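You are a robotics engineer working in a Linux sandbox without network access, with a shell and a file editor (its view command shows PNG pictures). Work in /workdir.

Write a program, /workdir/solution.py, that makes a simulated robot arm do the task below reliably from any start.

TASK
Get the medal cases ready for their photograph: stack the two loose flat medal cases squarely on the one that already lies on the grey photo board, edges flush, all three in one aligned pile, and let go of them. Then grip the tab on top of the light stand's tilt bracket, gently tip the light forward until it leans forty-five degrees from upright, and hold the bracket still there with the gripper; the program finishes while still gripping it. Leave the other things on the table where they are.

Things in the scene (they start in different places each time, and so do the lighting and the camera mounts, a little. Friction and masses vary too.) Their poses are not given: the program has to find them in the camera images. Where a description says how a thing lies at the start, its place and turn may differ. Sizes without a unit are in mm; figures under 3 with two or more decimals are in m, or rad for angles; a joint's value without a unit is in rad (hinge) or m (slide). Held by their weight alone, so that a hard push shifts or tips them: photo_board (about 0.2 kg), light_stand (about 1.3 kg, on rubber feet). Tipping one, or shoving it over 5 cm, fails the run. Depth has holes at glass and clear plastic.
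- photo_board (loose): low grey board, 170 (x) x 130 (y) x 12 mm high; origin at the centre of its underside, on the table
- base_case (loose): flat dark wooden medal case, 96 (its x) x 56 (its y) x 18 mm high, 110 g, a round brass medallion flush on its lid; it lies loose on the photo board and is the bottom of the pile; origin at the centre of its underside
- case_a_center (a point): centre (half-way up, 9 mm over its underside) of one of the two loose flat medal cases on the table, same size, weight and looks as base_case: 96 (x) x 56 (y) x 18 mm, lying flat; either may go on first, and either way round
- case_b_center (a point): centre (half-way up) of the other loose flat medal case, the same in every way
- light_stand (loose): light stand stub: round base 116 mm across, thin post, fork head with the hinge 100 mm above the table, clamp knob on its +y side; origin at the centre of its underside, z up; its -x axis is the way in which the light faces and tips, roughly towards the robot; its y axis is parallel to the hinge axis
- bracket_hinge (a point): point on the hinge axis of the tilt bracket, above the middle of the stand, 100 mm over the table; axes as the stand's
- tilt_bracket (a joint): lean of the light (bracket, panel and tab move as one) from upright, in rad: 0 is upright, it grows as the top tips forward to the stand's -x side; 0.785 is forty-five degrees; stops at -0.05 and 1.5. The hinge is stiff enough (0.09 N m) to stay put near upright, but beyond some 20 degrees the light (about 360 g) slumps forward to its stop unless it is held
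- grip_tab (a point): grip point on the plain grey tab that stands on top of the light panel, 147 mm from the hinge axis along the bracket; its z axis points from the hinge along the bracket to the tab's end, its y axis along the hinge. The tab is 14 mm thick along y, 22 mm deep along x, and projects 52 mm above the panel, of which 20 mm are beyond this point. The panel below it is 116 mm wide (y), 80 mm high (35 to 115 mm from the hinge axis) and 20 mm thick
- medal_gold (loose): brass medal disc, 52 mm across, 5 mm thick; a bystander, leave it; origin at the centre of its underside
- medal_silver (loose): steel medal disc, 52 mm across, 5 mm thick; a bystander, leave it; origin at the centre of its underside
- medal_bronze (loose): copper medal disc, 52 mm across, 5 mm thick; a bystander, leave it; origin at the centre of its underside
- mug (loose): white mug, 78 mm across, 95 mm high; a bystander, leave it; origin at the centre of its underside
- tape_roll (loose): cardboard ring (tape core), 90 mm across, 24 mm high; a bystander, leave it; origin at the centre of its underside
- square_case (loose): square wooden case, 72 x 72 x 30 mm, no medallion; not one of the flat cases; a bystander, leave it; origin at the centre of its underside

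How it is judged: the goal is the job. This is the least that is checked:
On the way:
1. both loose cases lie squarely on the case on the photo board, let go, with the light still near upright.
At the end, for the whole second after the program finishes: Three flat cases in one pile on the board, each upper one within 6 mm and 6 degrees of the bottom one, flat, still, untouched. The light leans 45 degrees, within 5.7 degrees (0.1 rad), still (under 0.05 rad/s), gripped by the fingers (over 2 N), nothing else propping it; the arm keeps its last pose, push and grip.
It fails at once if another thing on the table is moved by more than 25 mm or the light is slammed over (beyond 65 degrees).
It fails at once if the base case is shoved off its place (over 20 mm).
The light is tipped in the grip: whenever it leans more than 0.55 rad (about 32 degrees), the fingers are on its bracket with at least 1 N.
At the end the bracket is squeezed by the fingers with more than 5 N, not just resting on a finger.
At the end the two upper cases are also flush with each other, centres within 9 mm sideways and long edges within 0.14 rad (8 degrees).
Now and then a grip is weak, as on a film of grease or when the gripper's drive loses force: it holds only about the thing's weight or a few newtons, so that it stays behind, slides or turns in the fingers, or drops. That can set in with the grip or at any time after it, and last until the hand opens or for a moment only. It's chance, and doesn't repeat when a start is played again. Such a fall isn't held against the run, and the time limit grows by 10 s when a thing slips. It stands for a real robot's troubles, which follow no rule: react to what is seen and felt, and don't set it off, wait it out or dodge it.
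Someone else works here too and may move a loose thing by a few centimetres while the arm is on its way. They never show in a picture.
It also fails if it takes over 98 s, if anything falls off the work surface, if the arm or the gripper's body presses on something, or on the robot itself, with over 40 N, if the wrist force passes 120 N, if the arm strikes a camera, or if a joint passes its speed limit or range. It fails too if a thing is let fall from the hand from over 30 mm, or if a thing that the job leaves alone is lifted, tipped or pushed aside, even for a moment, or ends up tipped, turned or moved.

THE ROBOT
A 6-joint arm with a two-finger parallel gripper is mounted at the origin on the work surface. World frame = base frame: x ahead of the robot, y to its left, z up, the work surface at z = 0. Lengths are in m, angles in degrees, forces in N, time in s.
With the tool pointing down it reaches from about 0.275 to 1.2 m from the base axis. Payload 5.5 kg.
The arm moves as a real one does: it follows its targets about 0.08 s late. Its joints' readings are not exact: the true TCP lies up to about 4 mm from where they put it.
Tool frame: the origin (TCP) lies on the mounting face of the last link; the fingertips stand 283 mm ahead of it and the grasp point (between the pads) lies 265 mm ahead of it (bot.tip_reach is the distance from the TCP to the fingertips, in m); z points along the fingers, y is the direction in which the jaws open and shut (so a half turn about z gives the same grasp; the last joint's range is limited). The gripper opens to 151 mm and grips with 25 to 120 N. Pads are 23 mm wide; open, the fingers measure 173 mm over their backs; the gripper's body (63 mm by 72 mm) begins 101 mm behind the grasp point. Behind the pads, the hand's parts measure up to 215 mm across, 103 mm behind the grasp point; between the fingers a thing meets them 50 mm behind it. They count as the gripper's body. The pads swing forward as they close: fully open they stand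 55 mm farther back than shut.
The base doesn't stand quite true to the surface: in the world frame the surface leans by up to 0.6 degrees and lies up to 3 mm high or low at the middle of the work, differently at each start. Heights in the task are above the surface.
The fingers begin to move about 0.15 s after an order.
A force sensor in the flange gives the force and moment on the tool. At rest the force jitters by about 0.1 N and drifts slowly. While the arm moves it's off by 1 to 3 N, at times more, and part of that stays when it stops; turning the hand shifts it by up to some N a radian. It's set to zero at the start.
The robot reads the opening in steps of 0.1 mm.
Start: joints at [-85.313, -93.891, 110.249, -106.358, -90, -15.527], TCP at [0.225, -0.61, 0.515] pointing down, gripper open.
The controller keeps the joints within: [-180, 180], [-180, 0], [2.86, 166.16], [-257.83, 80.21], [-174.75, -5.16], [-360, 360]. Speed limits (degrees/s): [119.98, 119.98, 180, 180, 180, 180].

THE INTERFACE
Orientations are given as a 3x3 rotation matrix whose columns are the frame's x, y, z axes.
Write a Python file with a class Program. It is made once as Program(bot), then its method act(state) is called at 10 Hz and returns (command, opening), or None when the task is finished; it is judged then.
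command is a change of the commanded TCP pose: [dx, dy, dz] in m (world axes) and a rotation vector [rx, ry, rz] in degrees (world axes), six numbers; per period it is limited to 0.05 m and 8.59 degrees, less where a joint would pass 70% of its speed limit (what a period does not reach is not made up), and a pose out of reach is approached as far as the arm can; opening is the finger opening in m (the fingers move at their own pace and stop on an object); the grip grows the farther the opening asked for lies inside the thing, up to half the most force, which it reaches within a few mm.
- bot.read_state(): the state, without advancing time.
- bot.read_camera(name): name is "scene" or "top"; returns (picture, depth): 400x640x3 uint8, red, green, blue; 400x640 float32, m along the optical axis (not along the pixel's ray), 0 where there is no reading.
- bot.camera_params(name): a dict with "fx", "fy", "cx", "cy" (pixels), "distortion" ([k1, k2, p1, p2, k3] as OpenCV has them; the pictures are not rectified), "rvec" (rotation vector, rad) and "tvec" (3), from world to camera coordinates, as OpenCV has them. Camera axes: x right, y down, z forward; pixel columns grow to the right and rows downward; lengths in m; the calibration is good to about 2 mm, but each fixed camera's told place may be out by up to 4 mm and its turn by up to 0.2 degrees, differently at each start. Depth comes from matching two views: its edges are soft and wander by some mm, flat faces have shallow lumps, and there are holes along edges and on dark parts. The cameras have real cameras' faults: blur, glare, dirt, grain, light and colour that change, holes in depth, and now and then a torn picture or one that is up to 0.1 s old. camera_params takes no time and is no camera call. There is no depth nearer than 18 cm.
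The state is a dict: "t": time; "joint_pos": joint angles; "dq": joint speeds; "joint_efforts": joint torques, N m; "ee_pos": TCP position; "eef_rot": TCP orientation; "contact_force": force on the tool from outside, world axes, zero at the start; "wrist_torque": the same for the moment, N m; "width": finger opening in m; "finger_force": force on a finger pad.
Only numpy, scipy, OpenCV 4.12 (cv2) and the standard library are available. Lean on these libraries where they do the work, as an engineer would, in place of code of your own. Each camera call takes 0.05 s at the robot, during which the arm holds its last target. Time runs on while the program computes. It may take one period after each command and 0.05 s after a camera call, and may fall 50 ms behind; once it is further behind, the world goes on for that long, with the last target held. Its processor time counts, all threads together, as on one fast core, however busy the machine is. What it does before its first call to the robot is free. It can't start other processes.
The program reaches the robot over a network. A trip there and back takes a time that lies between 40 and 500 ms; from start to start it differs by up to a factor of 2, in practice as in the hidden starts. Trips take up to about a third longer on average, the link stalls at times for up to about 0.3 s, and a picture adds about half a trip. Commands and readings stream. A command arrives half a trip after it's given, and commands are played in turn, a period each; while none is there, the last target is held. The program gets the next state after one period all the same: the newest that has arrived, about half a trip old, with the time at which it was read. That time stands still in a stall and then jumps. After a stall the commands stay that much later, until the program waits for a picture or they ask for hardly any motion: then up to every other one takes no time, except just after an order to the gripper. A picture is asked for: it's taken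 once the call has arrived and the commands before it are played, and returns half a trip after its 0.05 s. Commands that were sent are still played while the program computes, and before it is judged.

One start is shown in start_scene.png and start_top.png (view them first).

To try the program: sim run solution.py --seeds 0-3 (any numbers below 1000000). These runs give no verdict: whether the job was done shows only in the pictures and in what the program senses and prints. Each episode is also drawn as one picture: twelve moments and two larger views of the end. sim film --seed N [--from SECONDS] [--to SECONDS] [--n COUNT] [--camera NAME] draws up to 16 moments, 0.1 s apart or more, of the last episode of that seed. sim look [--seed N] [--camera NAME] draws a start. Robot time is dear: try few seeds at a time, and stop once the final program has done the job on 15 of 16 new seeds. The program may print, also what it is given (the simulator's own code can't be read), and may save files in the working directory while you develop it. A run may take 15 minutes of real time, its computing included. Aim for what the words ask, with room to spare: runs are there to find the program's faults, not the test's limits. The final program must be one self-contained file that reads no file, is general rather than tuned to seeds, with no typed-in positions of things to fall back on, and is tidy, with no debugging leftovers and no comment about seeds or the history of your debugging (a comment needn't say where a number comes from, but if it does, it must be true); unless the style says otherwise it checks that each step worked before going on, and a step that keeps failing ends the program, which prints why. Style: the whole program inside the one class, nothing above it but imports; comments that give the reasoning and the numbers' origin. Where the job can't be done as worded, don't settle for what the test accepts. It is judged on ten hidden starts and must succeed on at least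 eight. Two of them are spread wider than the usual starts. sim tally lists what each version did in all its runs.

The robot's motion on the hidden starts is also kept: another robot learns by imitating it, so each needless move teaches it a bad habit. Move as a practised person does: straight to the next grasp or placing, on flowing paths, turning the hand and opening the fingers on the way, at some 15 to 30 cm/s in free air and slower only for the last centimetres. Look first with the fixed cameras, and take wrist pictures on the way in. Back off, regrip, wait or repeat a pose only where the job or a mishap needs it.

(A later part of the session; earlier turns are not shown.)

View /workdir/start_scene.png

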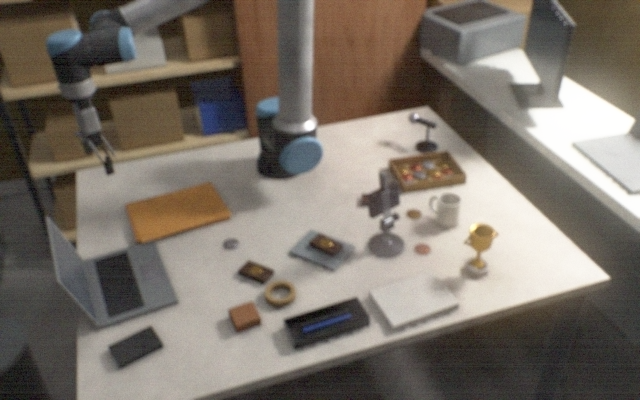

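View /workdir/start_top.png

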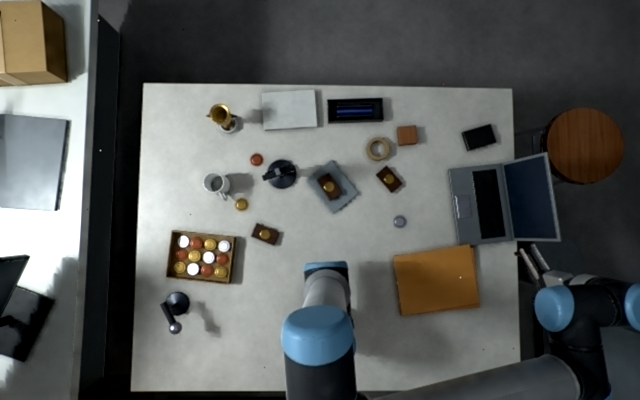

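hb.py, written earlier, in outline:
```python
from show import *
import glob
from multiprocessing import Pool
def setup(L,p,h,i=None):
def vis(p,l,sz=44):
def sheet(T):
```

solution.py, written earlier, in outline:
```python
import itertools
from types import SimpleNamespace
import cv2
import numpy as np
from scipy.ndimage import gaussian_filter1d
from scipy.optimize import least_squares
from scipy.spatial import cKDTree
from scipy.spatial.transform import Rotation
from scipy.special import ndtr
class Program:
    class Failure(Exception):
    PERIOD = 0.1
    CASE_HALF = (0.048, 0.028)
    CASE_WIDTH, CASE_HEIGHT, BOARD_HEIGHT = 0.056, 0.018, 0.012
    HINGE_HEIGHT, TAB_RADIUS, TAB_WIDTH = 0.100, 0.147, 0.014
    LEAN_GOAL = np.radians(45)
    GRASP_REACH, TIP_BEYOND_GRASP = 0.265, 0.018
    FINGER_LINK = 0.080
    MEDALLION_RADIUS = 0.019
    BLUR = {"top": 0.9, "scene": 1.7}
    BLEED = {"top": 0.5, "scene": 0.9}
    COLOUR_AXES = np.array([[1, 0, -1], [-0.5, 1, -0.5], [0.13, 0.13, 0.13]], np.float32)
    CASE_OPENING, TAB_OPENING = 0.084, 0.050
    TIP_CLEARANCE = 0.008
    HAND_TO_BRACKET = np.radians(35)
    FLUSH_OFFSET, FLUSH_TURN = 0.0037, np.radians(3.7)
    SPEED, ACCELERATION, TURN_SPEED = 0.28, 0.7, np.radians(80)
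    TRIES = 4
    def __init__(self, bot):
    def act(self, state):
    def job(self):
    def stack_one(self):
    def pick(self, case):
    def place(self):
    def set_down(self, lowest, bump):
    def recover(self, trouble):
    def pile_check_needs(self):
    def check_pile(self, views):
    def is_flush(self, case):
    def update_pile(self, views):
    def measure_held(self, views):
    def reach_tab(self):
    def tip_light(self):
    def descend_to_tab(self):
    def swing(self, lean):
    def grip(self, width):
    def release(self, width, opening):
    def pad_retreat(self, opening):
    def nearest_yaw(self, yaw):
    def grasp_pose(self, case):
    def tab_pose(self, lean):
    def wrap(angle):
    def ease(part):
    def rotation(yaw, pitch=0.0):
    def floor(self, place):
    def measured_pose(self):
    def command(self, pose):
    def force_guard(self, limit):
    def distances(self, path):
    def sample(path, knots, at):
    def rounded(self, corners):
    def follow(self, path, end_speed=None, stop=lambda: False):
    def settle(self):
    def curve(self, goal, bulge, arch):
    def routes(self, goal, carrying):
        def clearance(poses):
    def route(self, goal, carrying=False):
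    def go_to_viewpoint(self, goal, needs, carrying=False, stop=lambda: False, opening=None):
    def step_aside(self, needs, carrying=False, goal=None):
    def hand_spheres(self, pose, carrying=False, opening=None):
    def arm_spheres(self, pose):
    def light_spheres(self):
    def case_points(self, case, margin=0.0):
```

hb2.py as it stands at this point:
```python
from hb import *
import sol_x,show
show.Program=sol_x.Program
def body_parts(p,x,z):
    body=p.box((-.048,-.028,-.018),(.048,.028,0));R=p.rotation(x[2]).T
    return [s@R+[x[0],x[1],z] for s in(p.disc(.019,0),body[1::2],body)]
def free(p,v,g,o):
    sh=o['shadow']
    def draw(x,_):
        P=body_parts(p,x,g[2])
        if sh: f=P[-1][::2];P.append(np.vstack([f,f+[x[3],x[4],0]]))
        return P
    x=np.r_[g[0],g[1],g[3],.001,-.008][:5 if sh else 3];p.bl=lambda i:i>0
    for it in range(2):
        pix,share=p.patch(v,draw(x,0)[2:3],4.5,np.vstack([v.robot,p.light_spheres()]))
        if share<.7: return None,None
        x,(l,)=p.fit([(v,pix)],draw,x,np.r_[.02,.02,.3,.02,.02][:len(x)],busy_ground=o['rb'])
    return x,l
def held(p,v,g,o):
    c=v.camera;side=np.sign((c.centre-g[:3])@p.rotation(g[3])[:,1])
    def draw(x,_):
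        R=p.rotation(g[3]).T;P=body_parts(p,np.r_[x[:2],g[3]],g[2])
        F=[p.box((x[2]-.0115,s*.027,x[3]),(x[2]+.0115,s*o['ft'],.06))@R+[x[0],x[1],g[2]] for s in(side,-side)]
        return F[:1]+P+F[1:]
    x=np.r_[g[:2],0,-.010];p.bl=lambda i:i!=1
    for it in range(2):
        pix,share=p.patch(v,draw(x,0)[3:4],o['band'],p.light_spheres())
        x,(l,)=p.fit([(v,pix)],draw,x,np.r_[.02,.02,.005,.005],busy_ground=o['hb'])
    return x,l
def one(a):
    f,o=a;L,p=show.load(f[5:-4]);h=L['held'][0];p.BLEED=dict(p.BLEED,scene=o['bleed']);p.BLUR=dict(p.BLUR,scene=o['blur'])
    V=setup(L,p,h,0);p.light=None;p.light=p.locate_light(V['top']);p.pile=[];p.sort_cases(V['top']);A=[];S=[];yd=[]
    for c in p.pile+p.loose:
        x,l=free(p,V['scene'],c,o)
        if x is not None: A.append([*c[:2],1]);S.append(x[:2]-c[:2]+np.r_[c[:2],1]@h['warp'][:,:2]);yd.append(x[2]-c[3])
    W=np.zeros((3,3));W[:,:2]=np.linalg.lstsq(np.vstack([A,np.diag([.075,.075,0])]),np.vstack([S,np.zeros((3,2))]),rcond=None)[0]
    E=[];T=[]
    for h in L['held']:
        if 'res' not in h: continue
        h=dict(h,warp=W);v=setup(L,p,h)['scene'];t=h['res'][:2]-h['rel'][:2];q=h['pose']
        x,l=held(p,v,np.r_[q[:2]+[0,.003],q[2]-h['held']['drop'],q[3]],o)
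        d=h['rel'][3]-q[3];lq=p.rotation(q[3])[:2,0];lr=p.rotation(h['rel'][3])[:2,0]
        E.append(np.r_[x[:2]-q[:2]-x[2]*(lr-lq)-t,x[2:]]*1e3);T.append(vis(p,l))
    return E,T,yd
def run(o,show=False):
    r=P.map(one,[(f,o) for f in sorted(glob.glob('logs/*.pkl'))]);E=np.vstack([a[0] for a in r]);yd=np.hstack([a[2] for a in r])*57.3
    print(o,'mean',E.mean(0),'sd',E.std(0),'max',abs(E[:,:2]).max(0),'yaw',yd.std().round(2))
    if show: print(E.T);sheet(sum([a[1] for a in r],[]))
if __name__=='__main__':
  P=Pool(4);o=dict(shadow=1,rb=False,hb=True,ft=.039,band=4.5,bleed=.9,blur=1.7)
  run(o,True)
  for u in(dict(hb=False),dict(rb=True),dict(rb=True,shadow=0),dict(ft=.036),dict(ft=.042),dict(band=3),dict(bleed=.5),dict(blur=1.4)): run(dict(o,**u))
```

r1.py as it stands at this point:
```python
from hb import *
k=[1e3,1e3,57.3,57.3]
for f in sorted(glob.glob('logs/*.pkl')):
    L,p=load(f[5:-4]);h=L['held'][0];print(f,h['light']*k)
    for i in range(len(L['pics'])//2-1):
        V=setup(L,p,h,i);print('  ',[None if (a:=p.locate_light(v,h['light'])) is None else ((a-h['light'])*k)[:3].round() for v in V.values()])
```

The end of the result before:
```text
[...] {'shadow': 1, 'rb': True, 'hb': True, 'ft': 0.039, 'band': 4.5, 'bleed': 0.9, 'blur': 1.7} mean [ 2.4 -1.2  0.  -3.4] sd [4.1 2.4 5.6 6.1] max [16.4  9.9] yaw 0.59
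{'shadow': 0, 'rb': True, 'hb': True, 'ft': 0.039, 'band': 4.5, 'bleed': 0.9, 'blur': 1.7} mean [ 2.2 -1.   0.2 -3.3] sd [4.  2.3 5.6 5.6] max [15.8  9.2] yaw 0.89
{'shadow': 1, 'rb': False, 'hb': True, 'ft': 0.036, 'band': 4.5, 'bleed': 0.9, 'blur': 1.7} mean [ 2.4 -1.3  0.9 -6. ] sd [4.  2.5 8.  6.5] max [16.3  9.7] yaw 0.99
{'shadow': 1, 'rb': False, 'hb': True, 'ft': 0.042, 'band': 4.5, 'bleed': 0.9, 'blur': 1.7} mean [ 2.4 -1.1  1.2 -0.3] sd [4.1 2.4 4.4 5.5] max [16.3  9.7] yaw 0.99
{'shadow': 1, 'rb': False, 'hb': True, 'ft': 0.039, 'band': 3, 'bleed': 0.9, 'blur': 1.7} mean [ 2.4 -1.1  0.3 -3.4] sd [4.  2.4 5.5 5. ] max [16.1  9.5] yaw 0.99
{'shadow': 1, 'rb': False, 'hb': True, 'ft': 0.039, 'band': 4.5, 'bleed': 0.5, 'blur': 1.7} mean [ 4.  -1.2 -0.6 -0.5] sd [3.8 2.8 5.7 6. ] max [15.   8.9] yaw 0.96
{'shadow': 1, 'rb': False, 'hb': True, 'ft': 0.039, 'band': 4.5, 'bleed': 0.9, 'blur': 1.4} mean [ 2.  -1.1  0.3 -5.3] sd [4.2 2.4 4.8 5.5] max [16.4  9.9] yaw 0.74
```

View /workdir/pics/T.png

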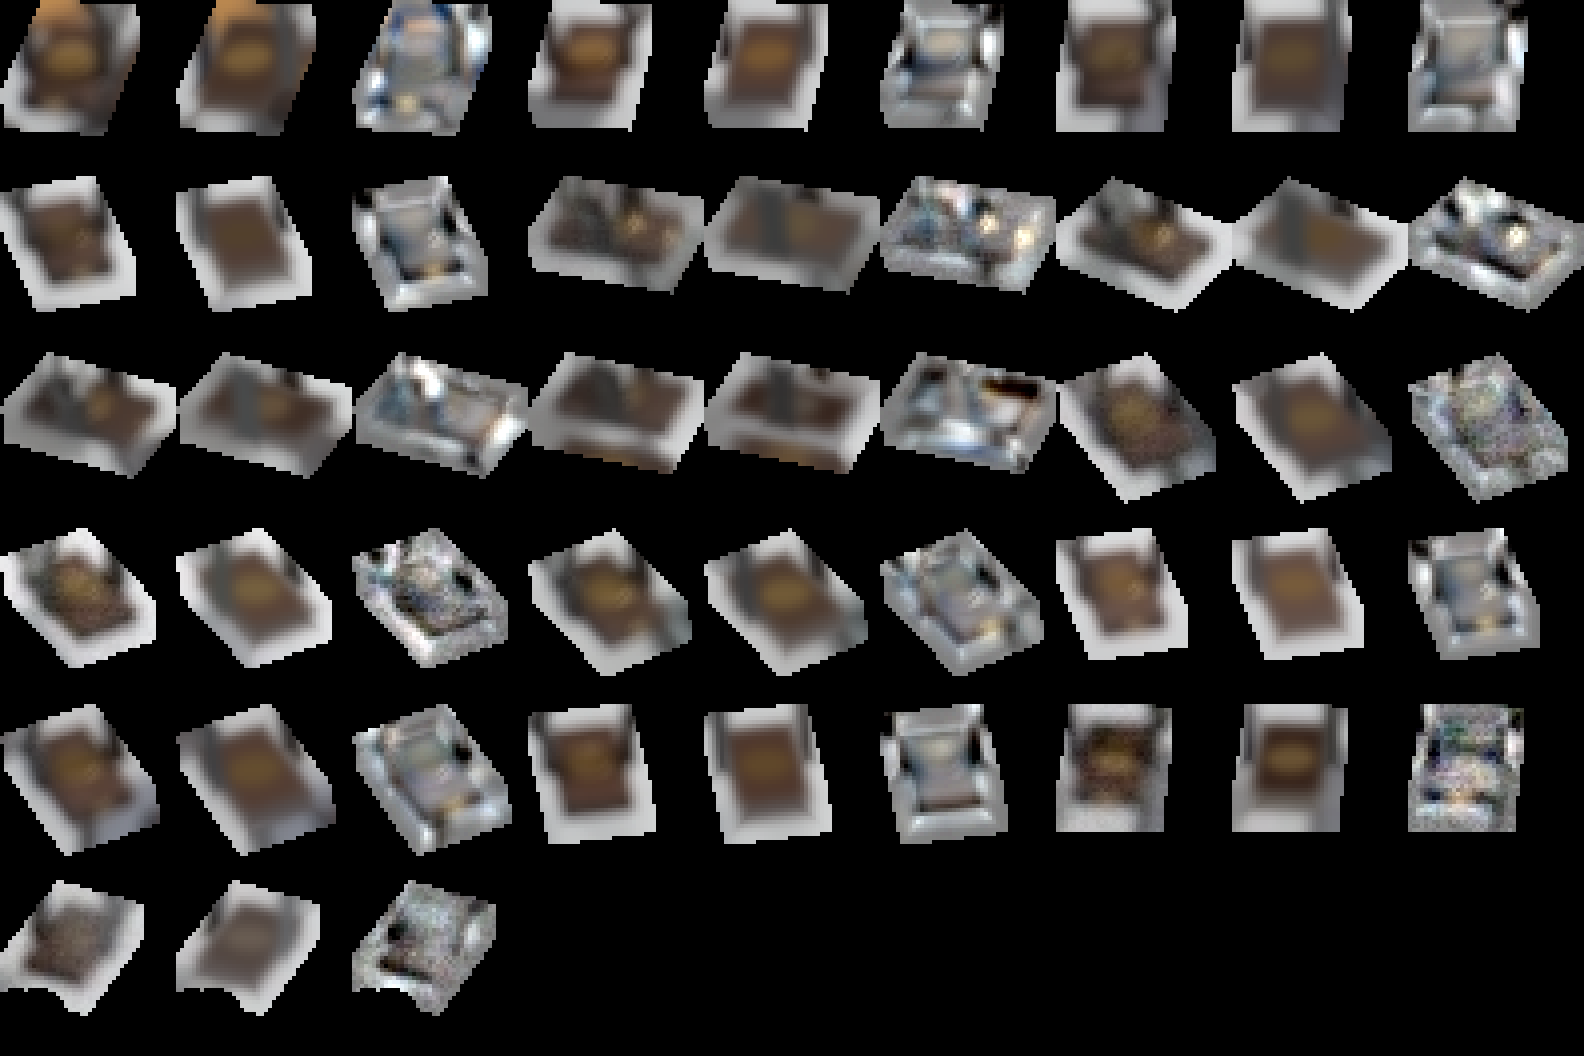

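```bash
cd /workdir; cat > fx.py <<'E'
import cv2,numpy as np
from scipy.optimize import least_squares
from types import SimpleNamespace
from solution import Program as P0
class Program(P0):
    bleed=0;fitblur=True;gam=1
    def fit(self, patches, draw, start, spread, rounds=2, busy_ground=False):
        layers=[]
        for view,pixels in patches:
            low=pixels.min(0).astype(int)-3;size=pixels.max(0).astype(int)+4-low
            grid=np.dstack(np.meshgrid(np.arange(size[0]),np.arange(size[1]))).reshape(-1,2)+low
            u,v=pixels.astype(int).T
            layers.append(SimpleNamespace(view=view,pixels=pixels,grid=grid.astype(float),shape=(size[1],size[0],-1),index=(v-low[1])*size[0]+u-low[0],weight=np.ones(len(pixels)),slopes=((pixels - pixels.mean(0)) / 20).T,seen=view.colour[v,u]))
        n=len(start)
        def residuals(scaled):
            errors=[scaled]
            for k,layer in enumerate(layers):
                camera=layer.view.camera
                D=[self.inside(camera,part,layer.grid).min(0) for part in draw(start+scaled[:n]*spread,camera.name)]
                cover=np.maximum.accumulate(np.clip(np.array(D)+.5-self.bleed,0,1))
                blur=self.BLUR[camera.name]*np.exp(.2*scaled[n+k]*self.fitblur)
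                cover=cv2.GaussianBlur(np.ascontiguousarray(cover.T).reshape(layer.shape),(11,11),blur,borderType=cv2.BORDER_REPLICATE).reshape(len(layer.grid),-1)[layer.index].T
                basis=np.diff(cover,axis=0,prepend=0);free=1-cover[-1];seen=layer.seen
                if busy_ground: seen=seen-free[:,None]*layer.ground
                else: basis=np.vstack([basis,free])
                basis=np.vstack([basis,basis[-1]*layer.slopes])
                weighted = basis * layer.weight
                layer.colours = np.linalg.solve(weighted @ basis.T + 0.01 * np.eye(len(basis)), weighted @ seen)
                layer.error = seen - basis.T @ layer.colours;layer.blur=blur
                errors.append((layer.error * np.sqrt(layer.weight)[:, None]).ravel() / 0.05)
            return np.concatenate(errors)
        scaled = np.zeros(n+len(layers))
        for _ in range(rounds):
            if busy_ground:
                for layer in layers:
                    layer.ground = self.backdrop(layer.view, draw(start + scaled[:n] * spread, layer.view.camera.name), layer.pixels)
            scaled = least_squares(residuals, scaled, method="lm", x_scale=1.0, ftol=3e-3, xtol=1e-3,max_nfev=8 * (len(scaled) + 1)).x
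            residuals(scaled)
            for layer in layers:
                squares = (layer.error ** 2).sum(1)
                layer.weight = 1 / (1 + squares / (6 * np.median(squares)))
        return start + scaled[:n] * spread, layers
E
sed -i 's/import sol_x,show/import fx as sol_x,show/; s/p.BLEED=dict(p.BLEED,scene=o\[.bleed.\])/p.bleed=o["bleed"];p.fitblur=o["fb"]/; s/x\[2:\]\]\*1e3)/x[2:],l.blur*1e-3,np.sqrt((l.error**2).mean())]*1e3)/' hb2.py
python3 - <<'E'
s=open('hb2.py').read();s=s[:s.index("  P=Pool(4)")]+'''  P=Pool(4);o=dict(shadow=1,rb=False,hb=False,ft=.039,band=4.5,bleed=0,blur=1.6,fb=1)
  run(o,True)
  for u in(dict(hb=True),dict(rb=True),dict(rb=True,shadow=0),dict(ft=.036),dict(ft=.042),dict(band=3),dict(bleed=.3),dict(fb=0)): run(dict(o,**u))
'''
open('hb2.py','w').write(s)
E
OMP_NUM_THREADS=1 python3 hb2.py
```

View /workdir/pics/T.png

```text
{'shadow': 1, 'rb': False, 'hb': False, 'ft': 0.039, 'band': 4.5, 'bleed': 0, 'blur': 1.6, 'fb': 1} mean [ 2.7 -1.5  3.6 -5.1  2.1 25.5] sd [ 3.4  1.4  8.1 12.7  0.7  5.5] max [8.7 4.9] yaw 1.38
[[ -1.6   2.    0.5   2.6   3.6  -0.8   4.6   6.6  -1.2  -2.9   2.4   2.2   6.1   1.8   8.7   8.7]
 [ -2.8  -1.1   0.1  -2.    0.   -1.1  -2.4  -3.    0.5  -0.5  -0.6   0.3  -1.5  -1.8  -2.9  -4.9]
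 [ 28.6  -2.1   4.9  -3.9   0.8   4.8  -4.   -7.4   8.6   5.3   6.6   6.8   3.1   9.3   0.7  -3.9]
 [-51.9  -0.5  -1.7   0.4  -7.3 -10.6  -1.8  -0.2  -4.4  -4.8  -5.1  -2.    4.1  -1.8   3.6   3. ]
 [  4.7   2.1   1.9   1.6   2.7   2.1   1.9   2.2   2.    1.8   1.7   1.6   1.7   1.7   2.2   1.7]
 [ 42.5  27.1  20.6  21.7  24.   24.9  26.6  29.9  30.   24.7  25.6  20.3  26.4  19.6  26.3  18.6]]
{'shadow': 1, 'rb': False, 'hb': True, 'ft': 0.039, 'band': 4.5, 'bleed': 0, 'blur': 1.6, 'fb': 1} mean [ 4.8 -1.8 -1.9  0.2  1.7 18.5] sd [4.5 2.6 6.  7.4 0.2 2.1] max [14.2  7.4] yaw 1.38
{'shadow': 1, 'rb': True, 'hb': False, 'ft': 0.039, 'band': 4.5, 'bleed': 0, 'blur': 1.6, 'fb': 1} mean [ 3.  -1.2  3.6 -4.8  2.1 25.6] sd [ 3.7  1.5  7.9 12.8  0.7  5.5] max [9.6 4.1] yaw 1.4
{'shadow': 0, 'rb': True, 'hb': False, 'ft': 0.039, 'band': 4.5, 'bleed': 0, 'blur': 1.6, 'fb': 1} mean [ 2.5 -1.3  3.6 -4.9  2.1 25.5] sd [ 3.4  1.7  8.1 12.6  0.8  5.4] max [8.7 5.3] yaw 1.27
{'shadow': 1, 'rb': False, 'hb': False, 'ft': 0.036, 'band': 4.5, 'bleed': 0, 'blur': 1.6, 'fb': 1} mean [ 3.3 -1.7  3.9 -5.9  2.  26. ] sd [ 3.4  1.4  8.6 11.8  0.9  5.8] max [10.6  5.3] yaw 1.38
{'shadow': 1, 'rb': False, 'hb': False, 'ft': 0.042, 'band': 4.5, 'bleed': 0, 'blur': 1.6, 'fb': 1} mean [ 2.1 -1.3  3.1 -3.5  2.1 25.6] sd [ 3.5  1.5  6.5 13.4  0.4  5.4] max [8.9 4.6] yaw 1.38
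{'shadow': 1, 'rb': False, 'hb': False, 'ft': 0.039, 'band': 3, 'bleed': 0, 'blur': 1.6, 'fb': 1} mean [ 1.1 -1.2  2.9 -6.5  2.2 22.5] sd [ 3.6  1.2  5.9 11.2  0.4  3.8] max [9.1 3.9] yaw 1.38
{'shadow': 1, 'rb': False, 'hb': False, 'ft': 0.039, 'band': 4.5, 'bleed': 0.3, 'blur': 1.6, 'fb': 1} mean [ 1.6 -1.   3.3 -8.8  2.  24.8] sd [ 2.9  1.3  8.5 11.9  0.8  5.6] max [8.2 3.8] yaw 0.96
{'shadow': 1, 'rb': False, 'hb': False, 'ft': 0.039, 'band': 4.5, 'bleed': 0, 'blur': 1.6, 'fb': 0} mean [ 2.9 -1.3  2.6 -4.1  1.6 26.1] sd [ 3.4  1.6  5.7 10.5  0.   6.4] max [9. 5.] yaw 1.19
```

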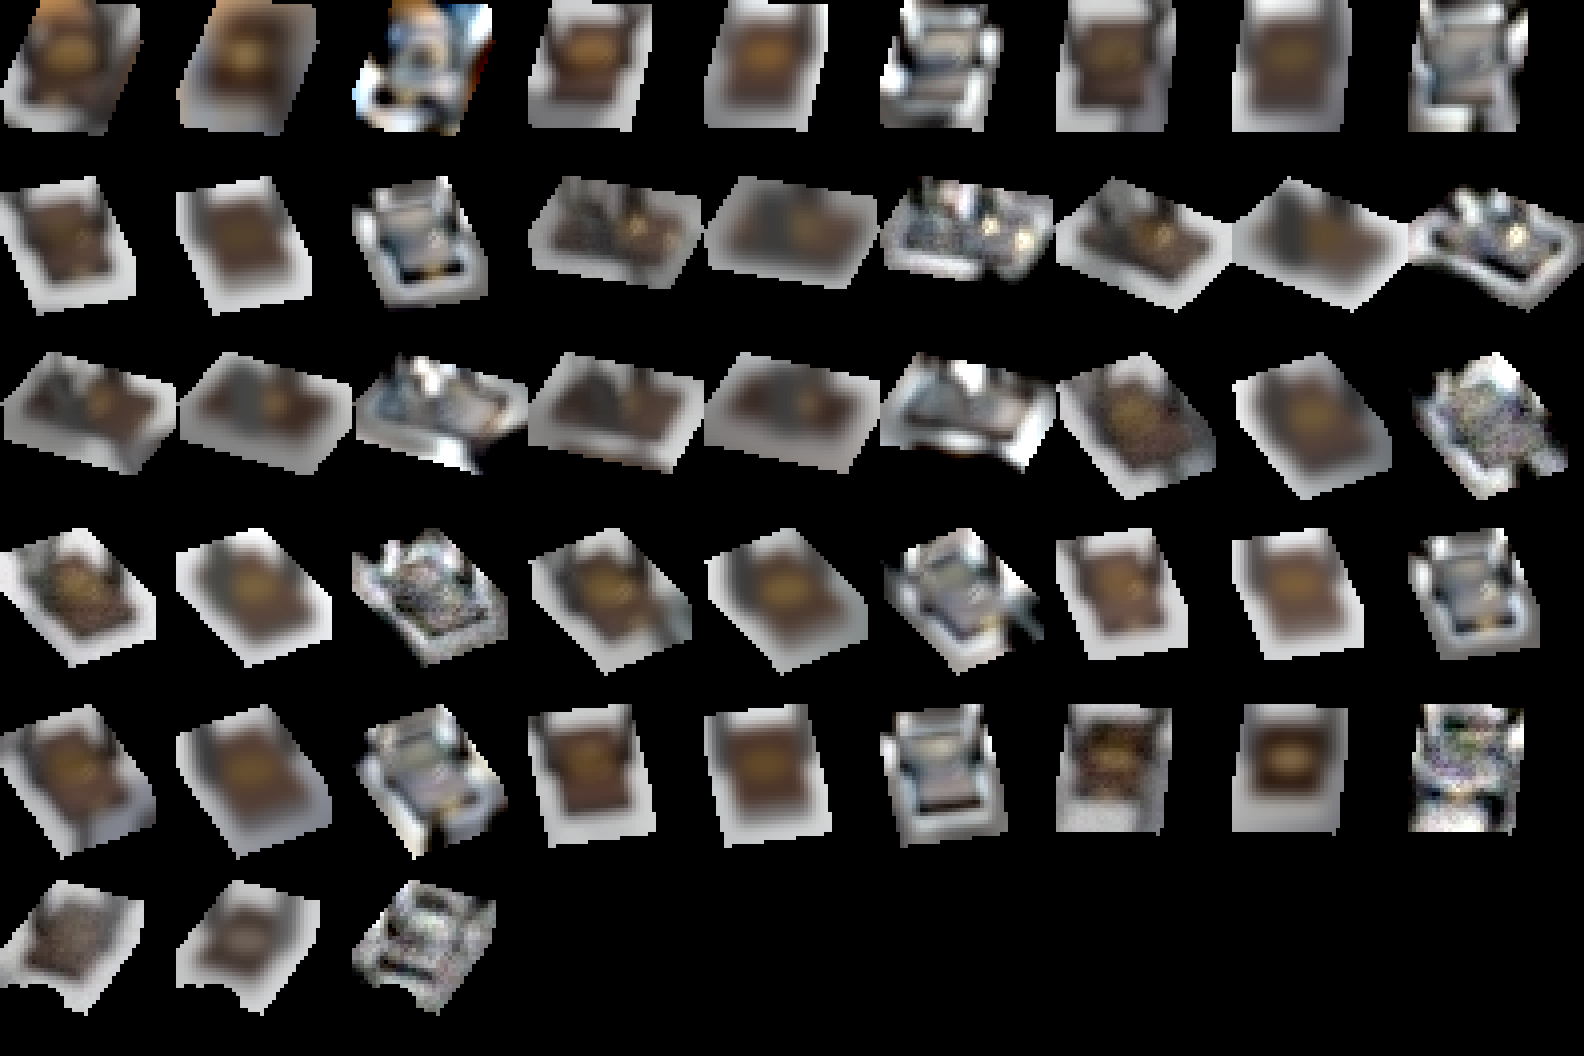

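```bash
cd /workdir; python3 - <<'E'
s=open('fx.py').read()
s=s.replace("        n=len(start)\n","""        n=len(start)
        Mi=np.linalg.inv(self.COLOUR_AXES).astype('f4');AX=self.COLOUR_AXES*np.float32([[1],[1],[self.lum]])
        for l in layers:
            if not hasattr(l.view,'lin'):
                rgb=np.maximum(cv2.transform(l.view.colour,Mi),0);l.view.lin=SimpleNamespace(camera=l.view.camera,colour=cv2.transform(rgb**np.float32(self.gam),AX),gain=1/(self.gam*(cv2.blur(rgb.mean(2),(3,3))+.1)**(self.gam-1)))
            u,v=l.pixels.astype(int).T;l.view=l.view.lin;l.seen=l.view.colour[v,u];l.gain=l.view.gain[v,u];l.weight=l.gain**2
""").replace("squares = (layer.error ** 2).sum(1)","layer.error=layer.error*layer.gain[:,None];squares = (layer.error ** 2).sum(1)").replace("layer.weight = 1 / (1","layer.weight = layer.gain**2 / (1")
s=s.replace("np.array(D)+.5-self.bleed","np.array(D)+.5-self.bleed*np.array([self.bl(i) for i in range(len(D))])[:,None]").replace("gam=1","gam=1;lum=1;bl=lambda s,i:i>0")
open('fx.py','w').write(s)
s=open('hb2.py').read();s=s[:s.index("  P=Pool(4)")].replace('p.bleed=o["bleed"]','p.gam=o["g"];p.lum=o["lum"];p.bleed=o["bleed"]').replace("p.light=None;p.light=p.locate_light(V['top']);p.pile=[];p.sort_cases(V['top'])","q=solution.Program(p.bot);q.__dict__.update({k:v for k,v in p.__dict__.items() if k in('cameras','table','light','pose')});q.sort_cases(V['top']);p.pile,p.loose=q.pile,q.loose").replace("import fx","import solution,fx")+'''  P=Pool(4);o=dict(shadow=1,rb=False,hb=False,ft=.039,band=4.5,bleed=0,blur=1.6,fb=1,g=2.2,lum=1)
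  for g,b in((1,.6),(1,.9),(2.2,0),(2.2,.3),(2.2,.6)):
    for hb in(False,True):
      for lum in(1,.4): run(dict(o,g=g,bleed=b,hb=hb,rb=hb,lum=lum))
'''
s=s.replace("print(o,","print([o[k] for k in o],").replace("'sd',E.std(0)","'sd',E.std(0),'mad',np.median(abs(E-np.median(E,0)),0)[:2]*1.5")
open('hb2.py','w').write(s)
E
OMP_NUM_THREADS=1 python3 hb2.py
```

```text
[1, False, False, 0.039, 4.5, 0.6, 1.6, 1, 1, 1] mean [  1.3  -1.3   2.6 -12.2   1.9  24.4] sd [ 2.3  1.1  8.3 10.8  0.7  6.3] mad [2.8 1.1] max [5.3 3.6] yaw 0.75
[1, False, False, 0.039, 4.5, 0.6, 1.6, 1, 1, 0.4] mean [  1.7  -0.6   3.6 -10.3   2.   13.7] sd [ 2.5  1.   7.8 10.1  0.5  5.7] mad [2.6 0.9] max [5.9 1.9] yaw 0.87
[1, True, True, 0.039, 4.5, 0.6, 1.6, 1, 1, 1] mean [ 2.4 -1.4 -0.1 -7.2  1.6 16.4] sd [4.8 2.4 5.7 6.5 0.3 1.9] mad [2.6 1.4] max [18.7  9.9] yaw 0.64
[1, True, True, 0.039, 4.5, 0.6, 1.6, 1, 1, 0.4] mean [ 3.4 -1.4  0.3 -7.7  1.8 10.5] sd [5.1 2.2 3.1 6.6 0.3 1.4] mad [4.  0.9] max [17.9  6.9] yaw 1.16
[1, False, False, 0.039, 4.5, 0.9, 1.6, 1, 1, 1] mean [  1.1  -1.4   1.2 -12.5   1.7  24.5] sd [2.1 0.9 7.4 3.2 0.2 7.5] mad [1.9 1.3] max [4.5 2.9] yaw 0.77
[1, False, False, 0.039, 4.5, 0.9, 1.6, 1, 1, 0.4] mean [  1.7  -0.7   3.6 -12.6   2.   13.5] sd [2.4 1.1 8.  9.7 0.5 5.8] mad [2.2 1.2] max [6.4 2.5] yaw 0.92
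[1, True, True, 0.039, 4.5, 0.9, 1.6, 1, 1, 1] mean [  2.5  -2.1   0.5 -10.3   1.7  16. ] sd [5.  2.5 6.9 7.1 0.3 2.1] mad [3.3 1.4] max [20.  10.9] yaw 0.84
[1, True, True, 0.039, 4.5, 0.9, 1.6, 1, 1, 0.4] mean [  2.6  -1.2   0.7 -10.    1.9  10.3] sd [5.2 1.8 3.2 6.5 0.3 1.7] mad [3.3 0.7] max [19.4  7.4] yaw 1.09
[1, False, False, 0.039, 4.5, 0, 1.6, 1, 2.2, 1] mean [ 1.3 -2.2  2.  -7.6  1.7 22. ] sd [3.8 1.2 4.9 4.  0.3 5.5] mad [3.6 1.1] max [11.1  4.9] yaw 1.01
[1, False, False, 0.039, 4.5, 0, 1.6, 1, 2.2, 0.4] mean [ 1.6 -1.8  3.6 -7.2  1.8 13.5] sd [4.8 1.6 4.5 3.2 0.2 5.4] mad [4.4 1.4] max [12.5  4.9] yaw 0.98
[1, True, True, 0.039, 4.5, 0, 1.6, 1, 2.2, 1] mean [ 1.8 -2.2  0.8 -5.9  1.6 14.9] sd [4.3 2.3 5.2 5.8 0.2 2.6] mad [3.7 1.1] max [14.4  9.9] yaw 1.08
[1, True, True, 0.039, 4.5, 0, 1.6, 1, 2.2, 0.4] mean [ 1.6 -1.8  1.  -7.7  1.8 10.5] sd [5.1 1.9 3.7 5.5 0.2 2.2] mad [5.1 1.6] max [12.5  6.5] yaw 1.31
[1, False, False, 0.039, 4.5, 0.3, 1.6, 1, 2.2, 1] mean [  1.2  -2.1   1.3 -10.1   1.6  21.8] sd [3.3 1.2 6.1 3.3 0.3 5.6] mad [3.2 1.3] max [9.5 5. ] yaw 1.01
[1, False, False, 0.039, 4.5, 0.3, 1.6, 1, 2.2, 0.4] mean [ 1.6 -1.8  2.9 -8.7  1.8 13.5] sd [4.7 1.7 4.6 3.3 0.2 5.5] mad [4.4 1.2] max [12.4  5.2] yaw 1.09
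[1, True, True, 0.039, 4.5, 0.3, 1.6, 1, 2.2, 1] mean [ 1.8 -2.8  0.1 -9.2  1.6 14.8] sd [4.1 1.9 5.2 5.8 0.2 2.8] mad [4.  1.5] max [13.1  9.1] yaw 1.26
[1, True, True, 0.039, 4.5, 0.3, 1.6, 1, 2.2, 0.4] mean [  1.3  -2.    1.1 -10.1   1.8  10.7] sd [4.8 1.6 3.9 5.9 0.2 2.5] mad [4.8 1.7] max [9.6 4.5] yaw 1.4
[1, False, False, 0.039, 4.5, 0.6, 1.6, 1, 2.2, 1] mean [  1.5  -2.4   0.9 -12.6   1.6  22. ] sd [3.3 1.3 8.  3.5 0.2 5.7] mad [3.3 1.4] max [9.1 5.6] yaw 1.41
[1, False, False, 0.039, 4.5, 0.6, 1.6, 1, 2.2, 0.4] mean [  1.6  -1.7   2.6 -10.5   1.8  13.6] sd [4.7 1.8 5.3 3.  0.2 5.6] mad [4.3 1.4] max [12.2  5.3] yaw 1.26
[1, True, True, 0.039, 4.5, 0.6, 1.6, 1, 2.2, 1] mean [  1.3  -3.2   0.4 -13.1   1.7  15.6] sd [3.6 1.4 6.9 5.5 0.2 2.9] mad [3.2 2. ] max [8.7 5.9] yaw 1.61
[1, True, True, 0.039, 4.5, 0.6, 1.6, 1, 2.2, 0.4] mean [  0.7  -2.1   1.1 -12.6   1.9  11. ] sd [4.3 1.5 4.2 6.  0.2 2.7] mad [4.4 1.2] max [9.2 5.1] yaw 1.48
```

```bash
cd /workdir; cat > hb3.py <<'E'
from hb import *
import fx,show
show.Program=fx.Program
from scipy.optimize import least_squares
def cap(p,v,H,dz,r1):
    top=p.pose[:3]+[0,0,H];c=v.camera
    blue=(-v.colour[...,0]);u=p.project(c,top[None])[0].round().astype(int)
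    m=(blue[u[1]-35:u[1]+36,u[0]-35:u[0]+36]>.5*np.median(blue[u[1]-5:u[1]+6,u[0]-5:u[0]+6])).astype('u1')
    n,lab,st,cen=cv2.connectedComponentsWithStats(m);k=lab[35,35];duv=cen[k]-35+u-p.project(c,top[None])[0]
    J=(p.project(c,top+np.eye(3)[:2]*.01)-p.project(c,top[None]))/.01
    x=np.r_[top[:2]+np.linalg.solve(J.T,duv),.044]
    draw=lambda x,_:[np.vstack([p.disc(x[2]-r1,0),p.disc(x[2],-dz)])+[x[0],x[1],top[2]]]
    pix,_=p.patch(v,draw(x,0),4,np.empty((0,4)))
    x,(l,)=p.fit([(v,pix)],draw,x,np.r_[.01,.01,.005],busy_ground=True)
    return x-np.r_[top[:2],0],l
def one(a):
    f,o=a;L,p=show.load(f[5:-4]);R=[];T=[]
    for h in L['held']:
        if 'res' not in h: continue
        t=h['res'][:2]-h['rel'][:2];lb=p.rotation(h['rel'][3])[:2,0];la=p.rotation(h['held']['yaw'])[:2,0]
        ca,l=cap(p,setup(L,p,h,h['pic']-1)['top'],*o);pa=p.pose[:2];T.append(vis(p,l));cb,l=cap(p,setup(L,p,h)['top'],*o)
        pred=cb[:2]+lb*(la@(h['held']['picked']-ca[:2]))
        R.append(np.r_[pred-t,t,ca,cb,pa,p.pose[:2]]*1e3)
    return R,T
P=Pool(4)
for i,o in enumerate([(.435,.015,.004),(.425,.015,.004),(.415,.015,.004),(.425,.001,0)]):
    r=P.map(one,[(f,o) for f in sorted(glob.glob('logs/*.pkl'))]);R=np.vstack([a[0] for a in r]);print(o,R[:,:2].mean(0),R[:,:2].std(0))
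    if i==1: print(R);sheet(sum([a[1] for a in r],[])[:9])
E
OMP_NUM_THREADS=1 python3 hb3.py
```

View /workdir/pics/T.png

```text
(0.435, 0.015, 0.004) [-2. -0.] [1.6 4.3]
(0.425, 0.015, 0.004) [-0.9 -1.4] [2.  4.7]
[[  -5.1   -8.5    6.4    7.5    6.8   -2.8   43.7    7.7   -4.2   44.2  589.2 -343.8  424.8 -311. ]
 [  -1.2    1.     4.9    4.5    3.2    4.    43.7    4.3    5.2   44.9  466.6  266.1  417.9 -138.1]
 [  -3.3   -3.6    1.5    2.4   -1.8   -0.    43.9   -2.8   -1.    43.9  481.9 -319.6  481.5 -174. ]
 [  -0.4    1.7    1.3    2.5   -5.4   -0.4   45.    -5.7    5.5   43.9  341.5   34.9  431.9  -21. ]
 [  -0.     1.2   -1.8    0.3   -1.    -0.5   44.    -1.8    1.5   43.9  578.  -377.8  495.3 -243.3]
 [  -1.7    6.     1.2    2.9   -5.3   -0.3   44.8   -4.2    5.7   44.6  470.4   55.2  488.5  -89.6]
 [  -2.1   -8.3   -3.4    7.2    0.4    5.4   43.2   -3.6    1.3   43.9  439.2 -316.   496.5 -166.5]
 [  -1.     2.    -3.9    6.3   -3.     4.5   44.9   -4.4    8.8   43.4  386.1   46.9  507.3  -51.3]
 [   2.6   -5.5   -1.9    3.4    4.4   -0.5   43.4    4.7   -1.4   44.4  567.8 -404.   494.9 -178.3]
 [  -2.5    2.6    0.     3.9    2.8    4.4   41.6    1.2    7.3   44.4  448.1  352.8  459.   -15.9]
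 [  -0.9   -2.3    0.3    2.5   -2.9   -0.9   43.9   -3.5   -0.2   43.9  480.  -325.6  479.3 -160.8]
 [  -1.3    4.     2.4    2.5   -4.1    1.9   44.2   -3.2    6.    43.7  470.7  120.8  470.   119.9]
 [   3.8   -4.    -0.7    2.6    2.5   -3.4   43.8    1.1   -1.    44.   534.3 -392.3  486.1 -271.1]
 [  -0.2    1.6    4.8    1.3   -0.7    0.3   43.7    0.4    3.9   44.4  510.6  -16.1  510.2  -96.1]
 [  -0.2  -10.5    0.5    4.1   -1.3   -1.1   44.2   -0.7   -5.9   44.4  484.6 -219.4  437.7  -97.7]
 [  -1.6    0.9   -0.3    4.6   -2.5    2.7   43.7   -2.9    5.9   43.8  374.2  247.3  408.7  147.8]]
(0.415, 0.015, 0.004) [ 0.1 -2.7] [3.8 5.3]
(0.425, 0.001, 0) [-2.2  0.2] [1.8 4.2]
```

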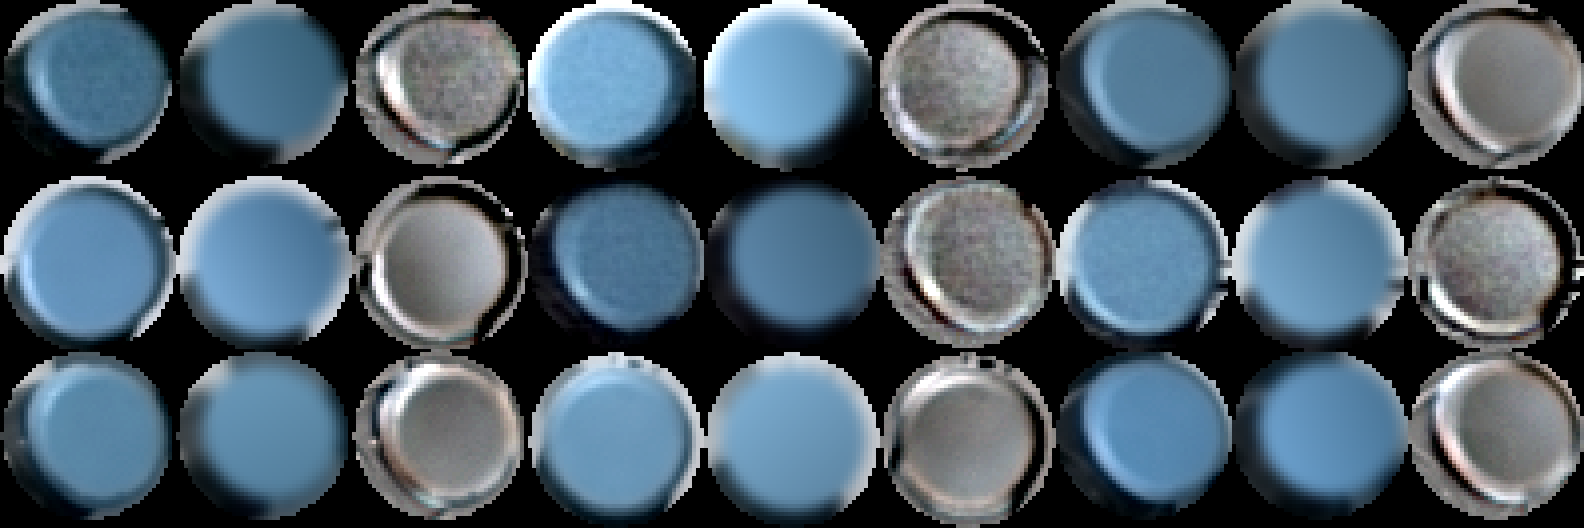

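```bash
cd /workdir; cat > hb4.py <<'E'
from hb import *
from scipy.optimize import least_squares
def cap(L,p,h,i,H,dz,mode):
    v=setup(L,p,h,i)['top'];p.state=L['pics'][2*i][2];m=p.measured_pose();lag=m-p.pose
    m=m+LAG*lag;top=m[:3]+[0,0,H];c=v.camera
    draw=lambda x:np.vstack([p.disc(x[2]-.003,0),p.disc(x[2],-dz)])+[x[0],x[1],top[2]]
    x=np.r_[top[:2],.044];pix,_=p.patch(v,[draw(x)],8,np.empty((0,4)));uv=pix.astype(int);col=v.colour[uv[:,1],uv[:,0]]
    b=-col[:,0]/(col[:,2]/.39+mode);d=p.inside(c,draw(x),pix).min(0);ref=np.median(b[d>6]);b=np.clip((b/ref-.3)/.4,0,1)
    x=least_squares(lambda x:p.coverage(c,draw(x),pix,0)-b,x,x_scale=.002,loss='soft_l1',f_scale=.2).x
    l=type('a',(),dict(pixels=pix,seen=col,error=col-np.c_[0*b,0*b,b*.39]))
    return x-np.r_[top[:2],0],l,lag[:3]
def one(a):
    global LAG
    f,o=a;L,p=load(f[5:-4]);R=[];T=[];LAG=o[0];o=o[1:]
    for h in L['held']:
        if 'res' not in h: continue
        t=h['res'][:2]-h['rel'][:2];lb=p.rotation(h['rel'][3])[:2,0];la=p.rotation(h['held']['yaw'])[:2,0]
        ca,l,lag0=cap(L,p,h,h['pic']-1,*o);T.append(vis(p,l));cb,l,lag=cap(L,p,h,h['pic'],*o)
        pred=cb[:2]+lb*(la@(h['held']['picked']-ca[:2]))
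        R.append(np.r_[pred-t,t,ca,cb,lag0,lag]*1e3)
    return R,T
P=Pool(4)
for i,o in enumerate([(0,.43,.015,.15),(0,.43,.015,.4),(0,.44,.015,.15),(0,.42,.015,.15),(1,.43,.015,.15),(2,.43,.015,.15),(1,.44,.015,.15),(1,.42,.015,.15),(1,.44,.025,.15)]):
    r=P.map(one,[(f,o) for f in sorted(glob.glob('logs/*.pkl'))]);R=np.vstack([a[0] for a in r]);print(o,R[:,:2].mean(0),R[:,:2].std(0))
    if i==0: print(R);sheet(sum([a[1] for a in r],[]))
E
OMP_NUM_THREADS=1 python3 hb4.py
```

View /workdir/pics/T.png

```text
(0, 0.43, 0.015, 0.15) [-3.9 -0.4] [3.3 4. ]
[[ -2.3  -8.4   6.4   7.5   3.4   1.4  46.9   5.9  -1.8  49.2  -0.3   0.1   0.    0.1  -0.1  -0.1]
 [ -2.9   2.9   4.9   4.5  -0.6  -2.5  47.7   1.    7.8  47.7  -0.1  -0.3   0.2  -0.    0.3  -0. ]
 [ -4.1  -0.4   1.5   2.4  -5.4   1.2  48.4  -6.4   2.7  46.5  -0.2   0.1   0.   -0.1  -0.7  -0.1]
 [ -1.7  -0.7   1.3   2.5  -7.9  -0.1  47.5  -8.9   3.5  47.8  -0.   -0.1   0.   -0.1   0.1  -0. ]
 [ -6.2   0.1  -1.8   0.3  -2.4   5.1  48.9  -3.7   4.1  47.5  -0.3   0.1   0.1  -0.   -0.1  -0.1]
 [ -3.1   8.    1.2   2.9  -7.6  -0.3  47.9  -7.2   6.1  47.3  -0.    0.1  -0.1  -0.1   0.4  -0.1]
 [ -5.4  -1.6  -3.4   7.2  -3.1   6.1  51.3  -8.6   5.8  46.6  -0.2   0.2   0.   -0.2  -0.1  -0.1]
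 [ -7.5   3.6  -3.9   6.3  -8.9   6.4  49.1 -10.2  11.4  47.1   0.2  -0.3   0.   -0.3   0.2  -0.1]
 [  1.2  -1.   -1.9   3.4  -1.3   6.2  50.1   0.1   2.5  47.8  -0.2   0.2  -0.1  -0.   -0.1  -0.1]
 [ -5.9   0.1   0.    3.9   0.8  -1.   45.4  -2.5   4.7  48.4  -0.1  -0.3   0.2  -0.1   0.2  -0.1]
 [ -3.9   0.3   0.3   2.5  -4.5   1.   49.6  -6.7   2.4  47.1  -0.2   0.2  -0.1  -0.1   0.   -0.1]
 [ -2.9   0.7   2.4   2.5  -7.7  -1.9  46.1  -6.5   2.5  46.   -0.1  -0.2   0.   -0.1   0.1  -0.1]
 [ -1.5  -0.5  -0.7   2.6  -4.4   1.1  50.6  -3.2   2.3  49.3  -0.2   0.2  -0.   -0.1   0.1  -0.1]
 [ -3.9   1.3   4.8   1.3  -5.6   0.4  48.7  -5.8   4.2  48.9   0.   -0.1  -0.   -0.    0.2  -0.1]
 [  1.1  -9.6   0.5   4.1  -6.3   4.9  48.   -4.4  -2.6  47.8  -0.3   0.1   0.6  -0.1  -0.3  -0.1]
 [-12.8  -1.7  -0.3   4.6  -7.8  -6.1  49.7  -9.5   1.1  49.7  -0.1  -0.2   0.1  -0.1   0.1  -0.1]]
(0, 0.43, 0.015, 0.4) [-3.4 -0.5] [2.6 3.8]
(0, 0.44, 0.015, 0.15) [-4.9  0.9] [4.3 4.2]
(0, 0.42, 0.015, 0.15) [-2.9 -1.8] [3.4 4.2]
(1, 0.43, 0.015, 0.15) [-3.8 -0.5] [3.2 3.8]
(2, 0.43, 0.015, 0.15) [-3.8 -0.5] [3.1 3.6]
(1, 0.44, 0.015, 0.15) [-4.9  0.9] [4.2 4. ]
(1, 0.42, 0.015, 0.15) [-2.8 -1.8] [3.4 4. ]
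(1, 0.44, 0.025, 0.15) [-4.4  0.4] [3.7 3.8]
```

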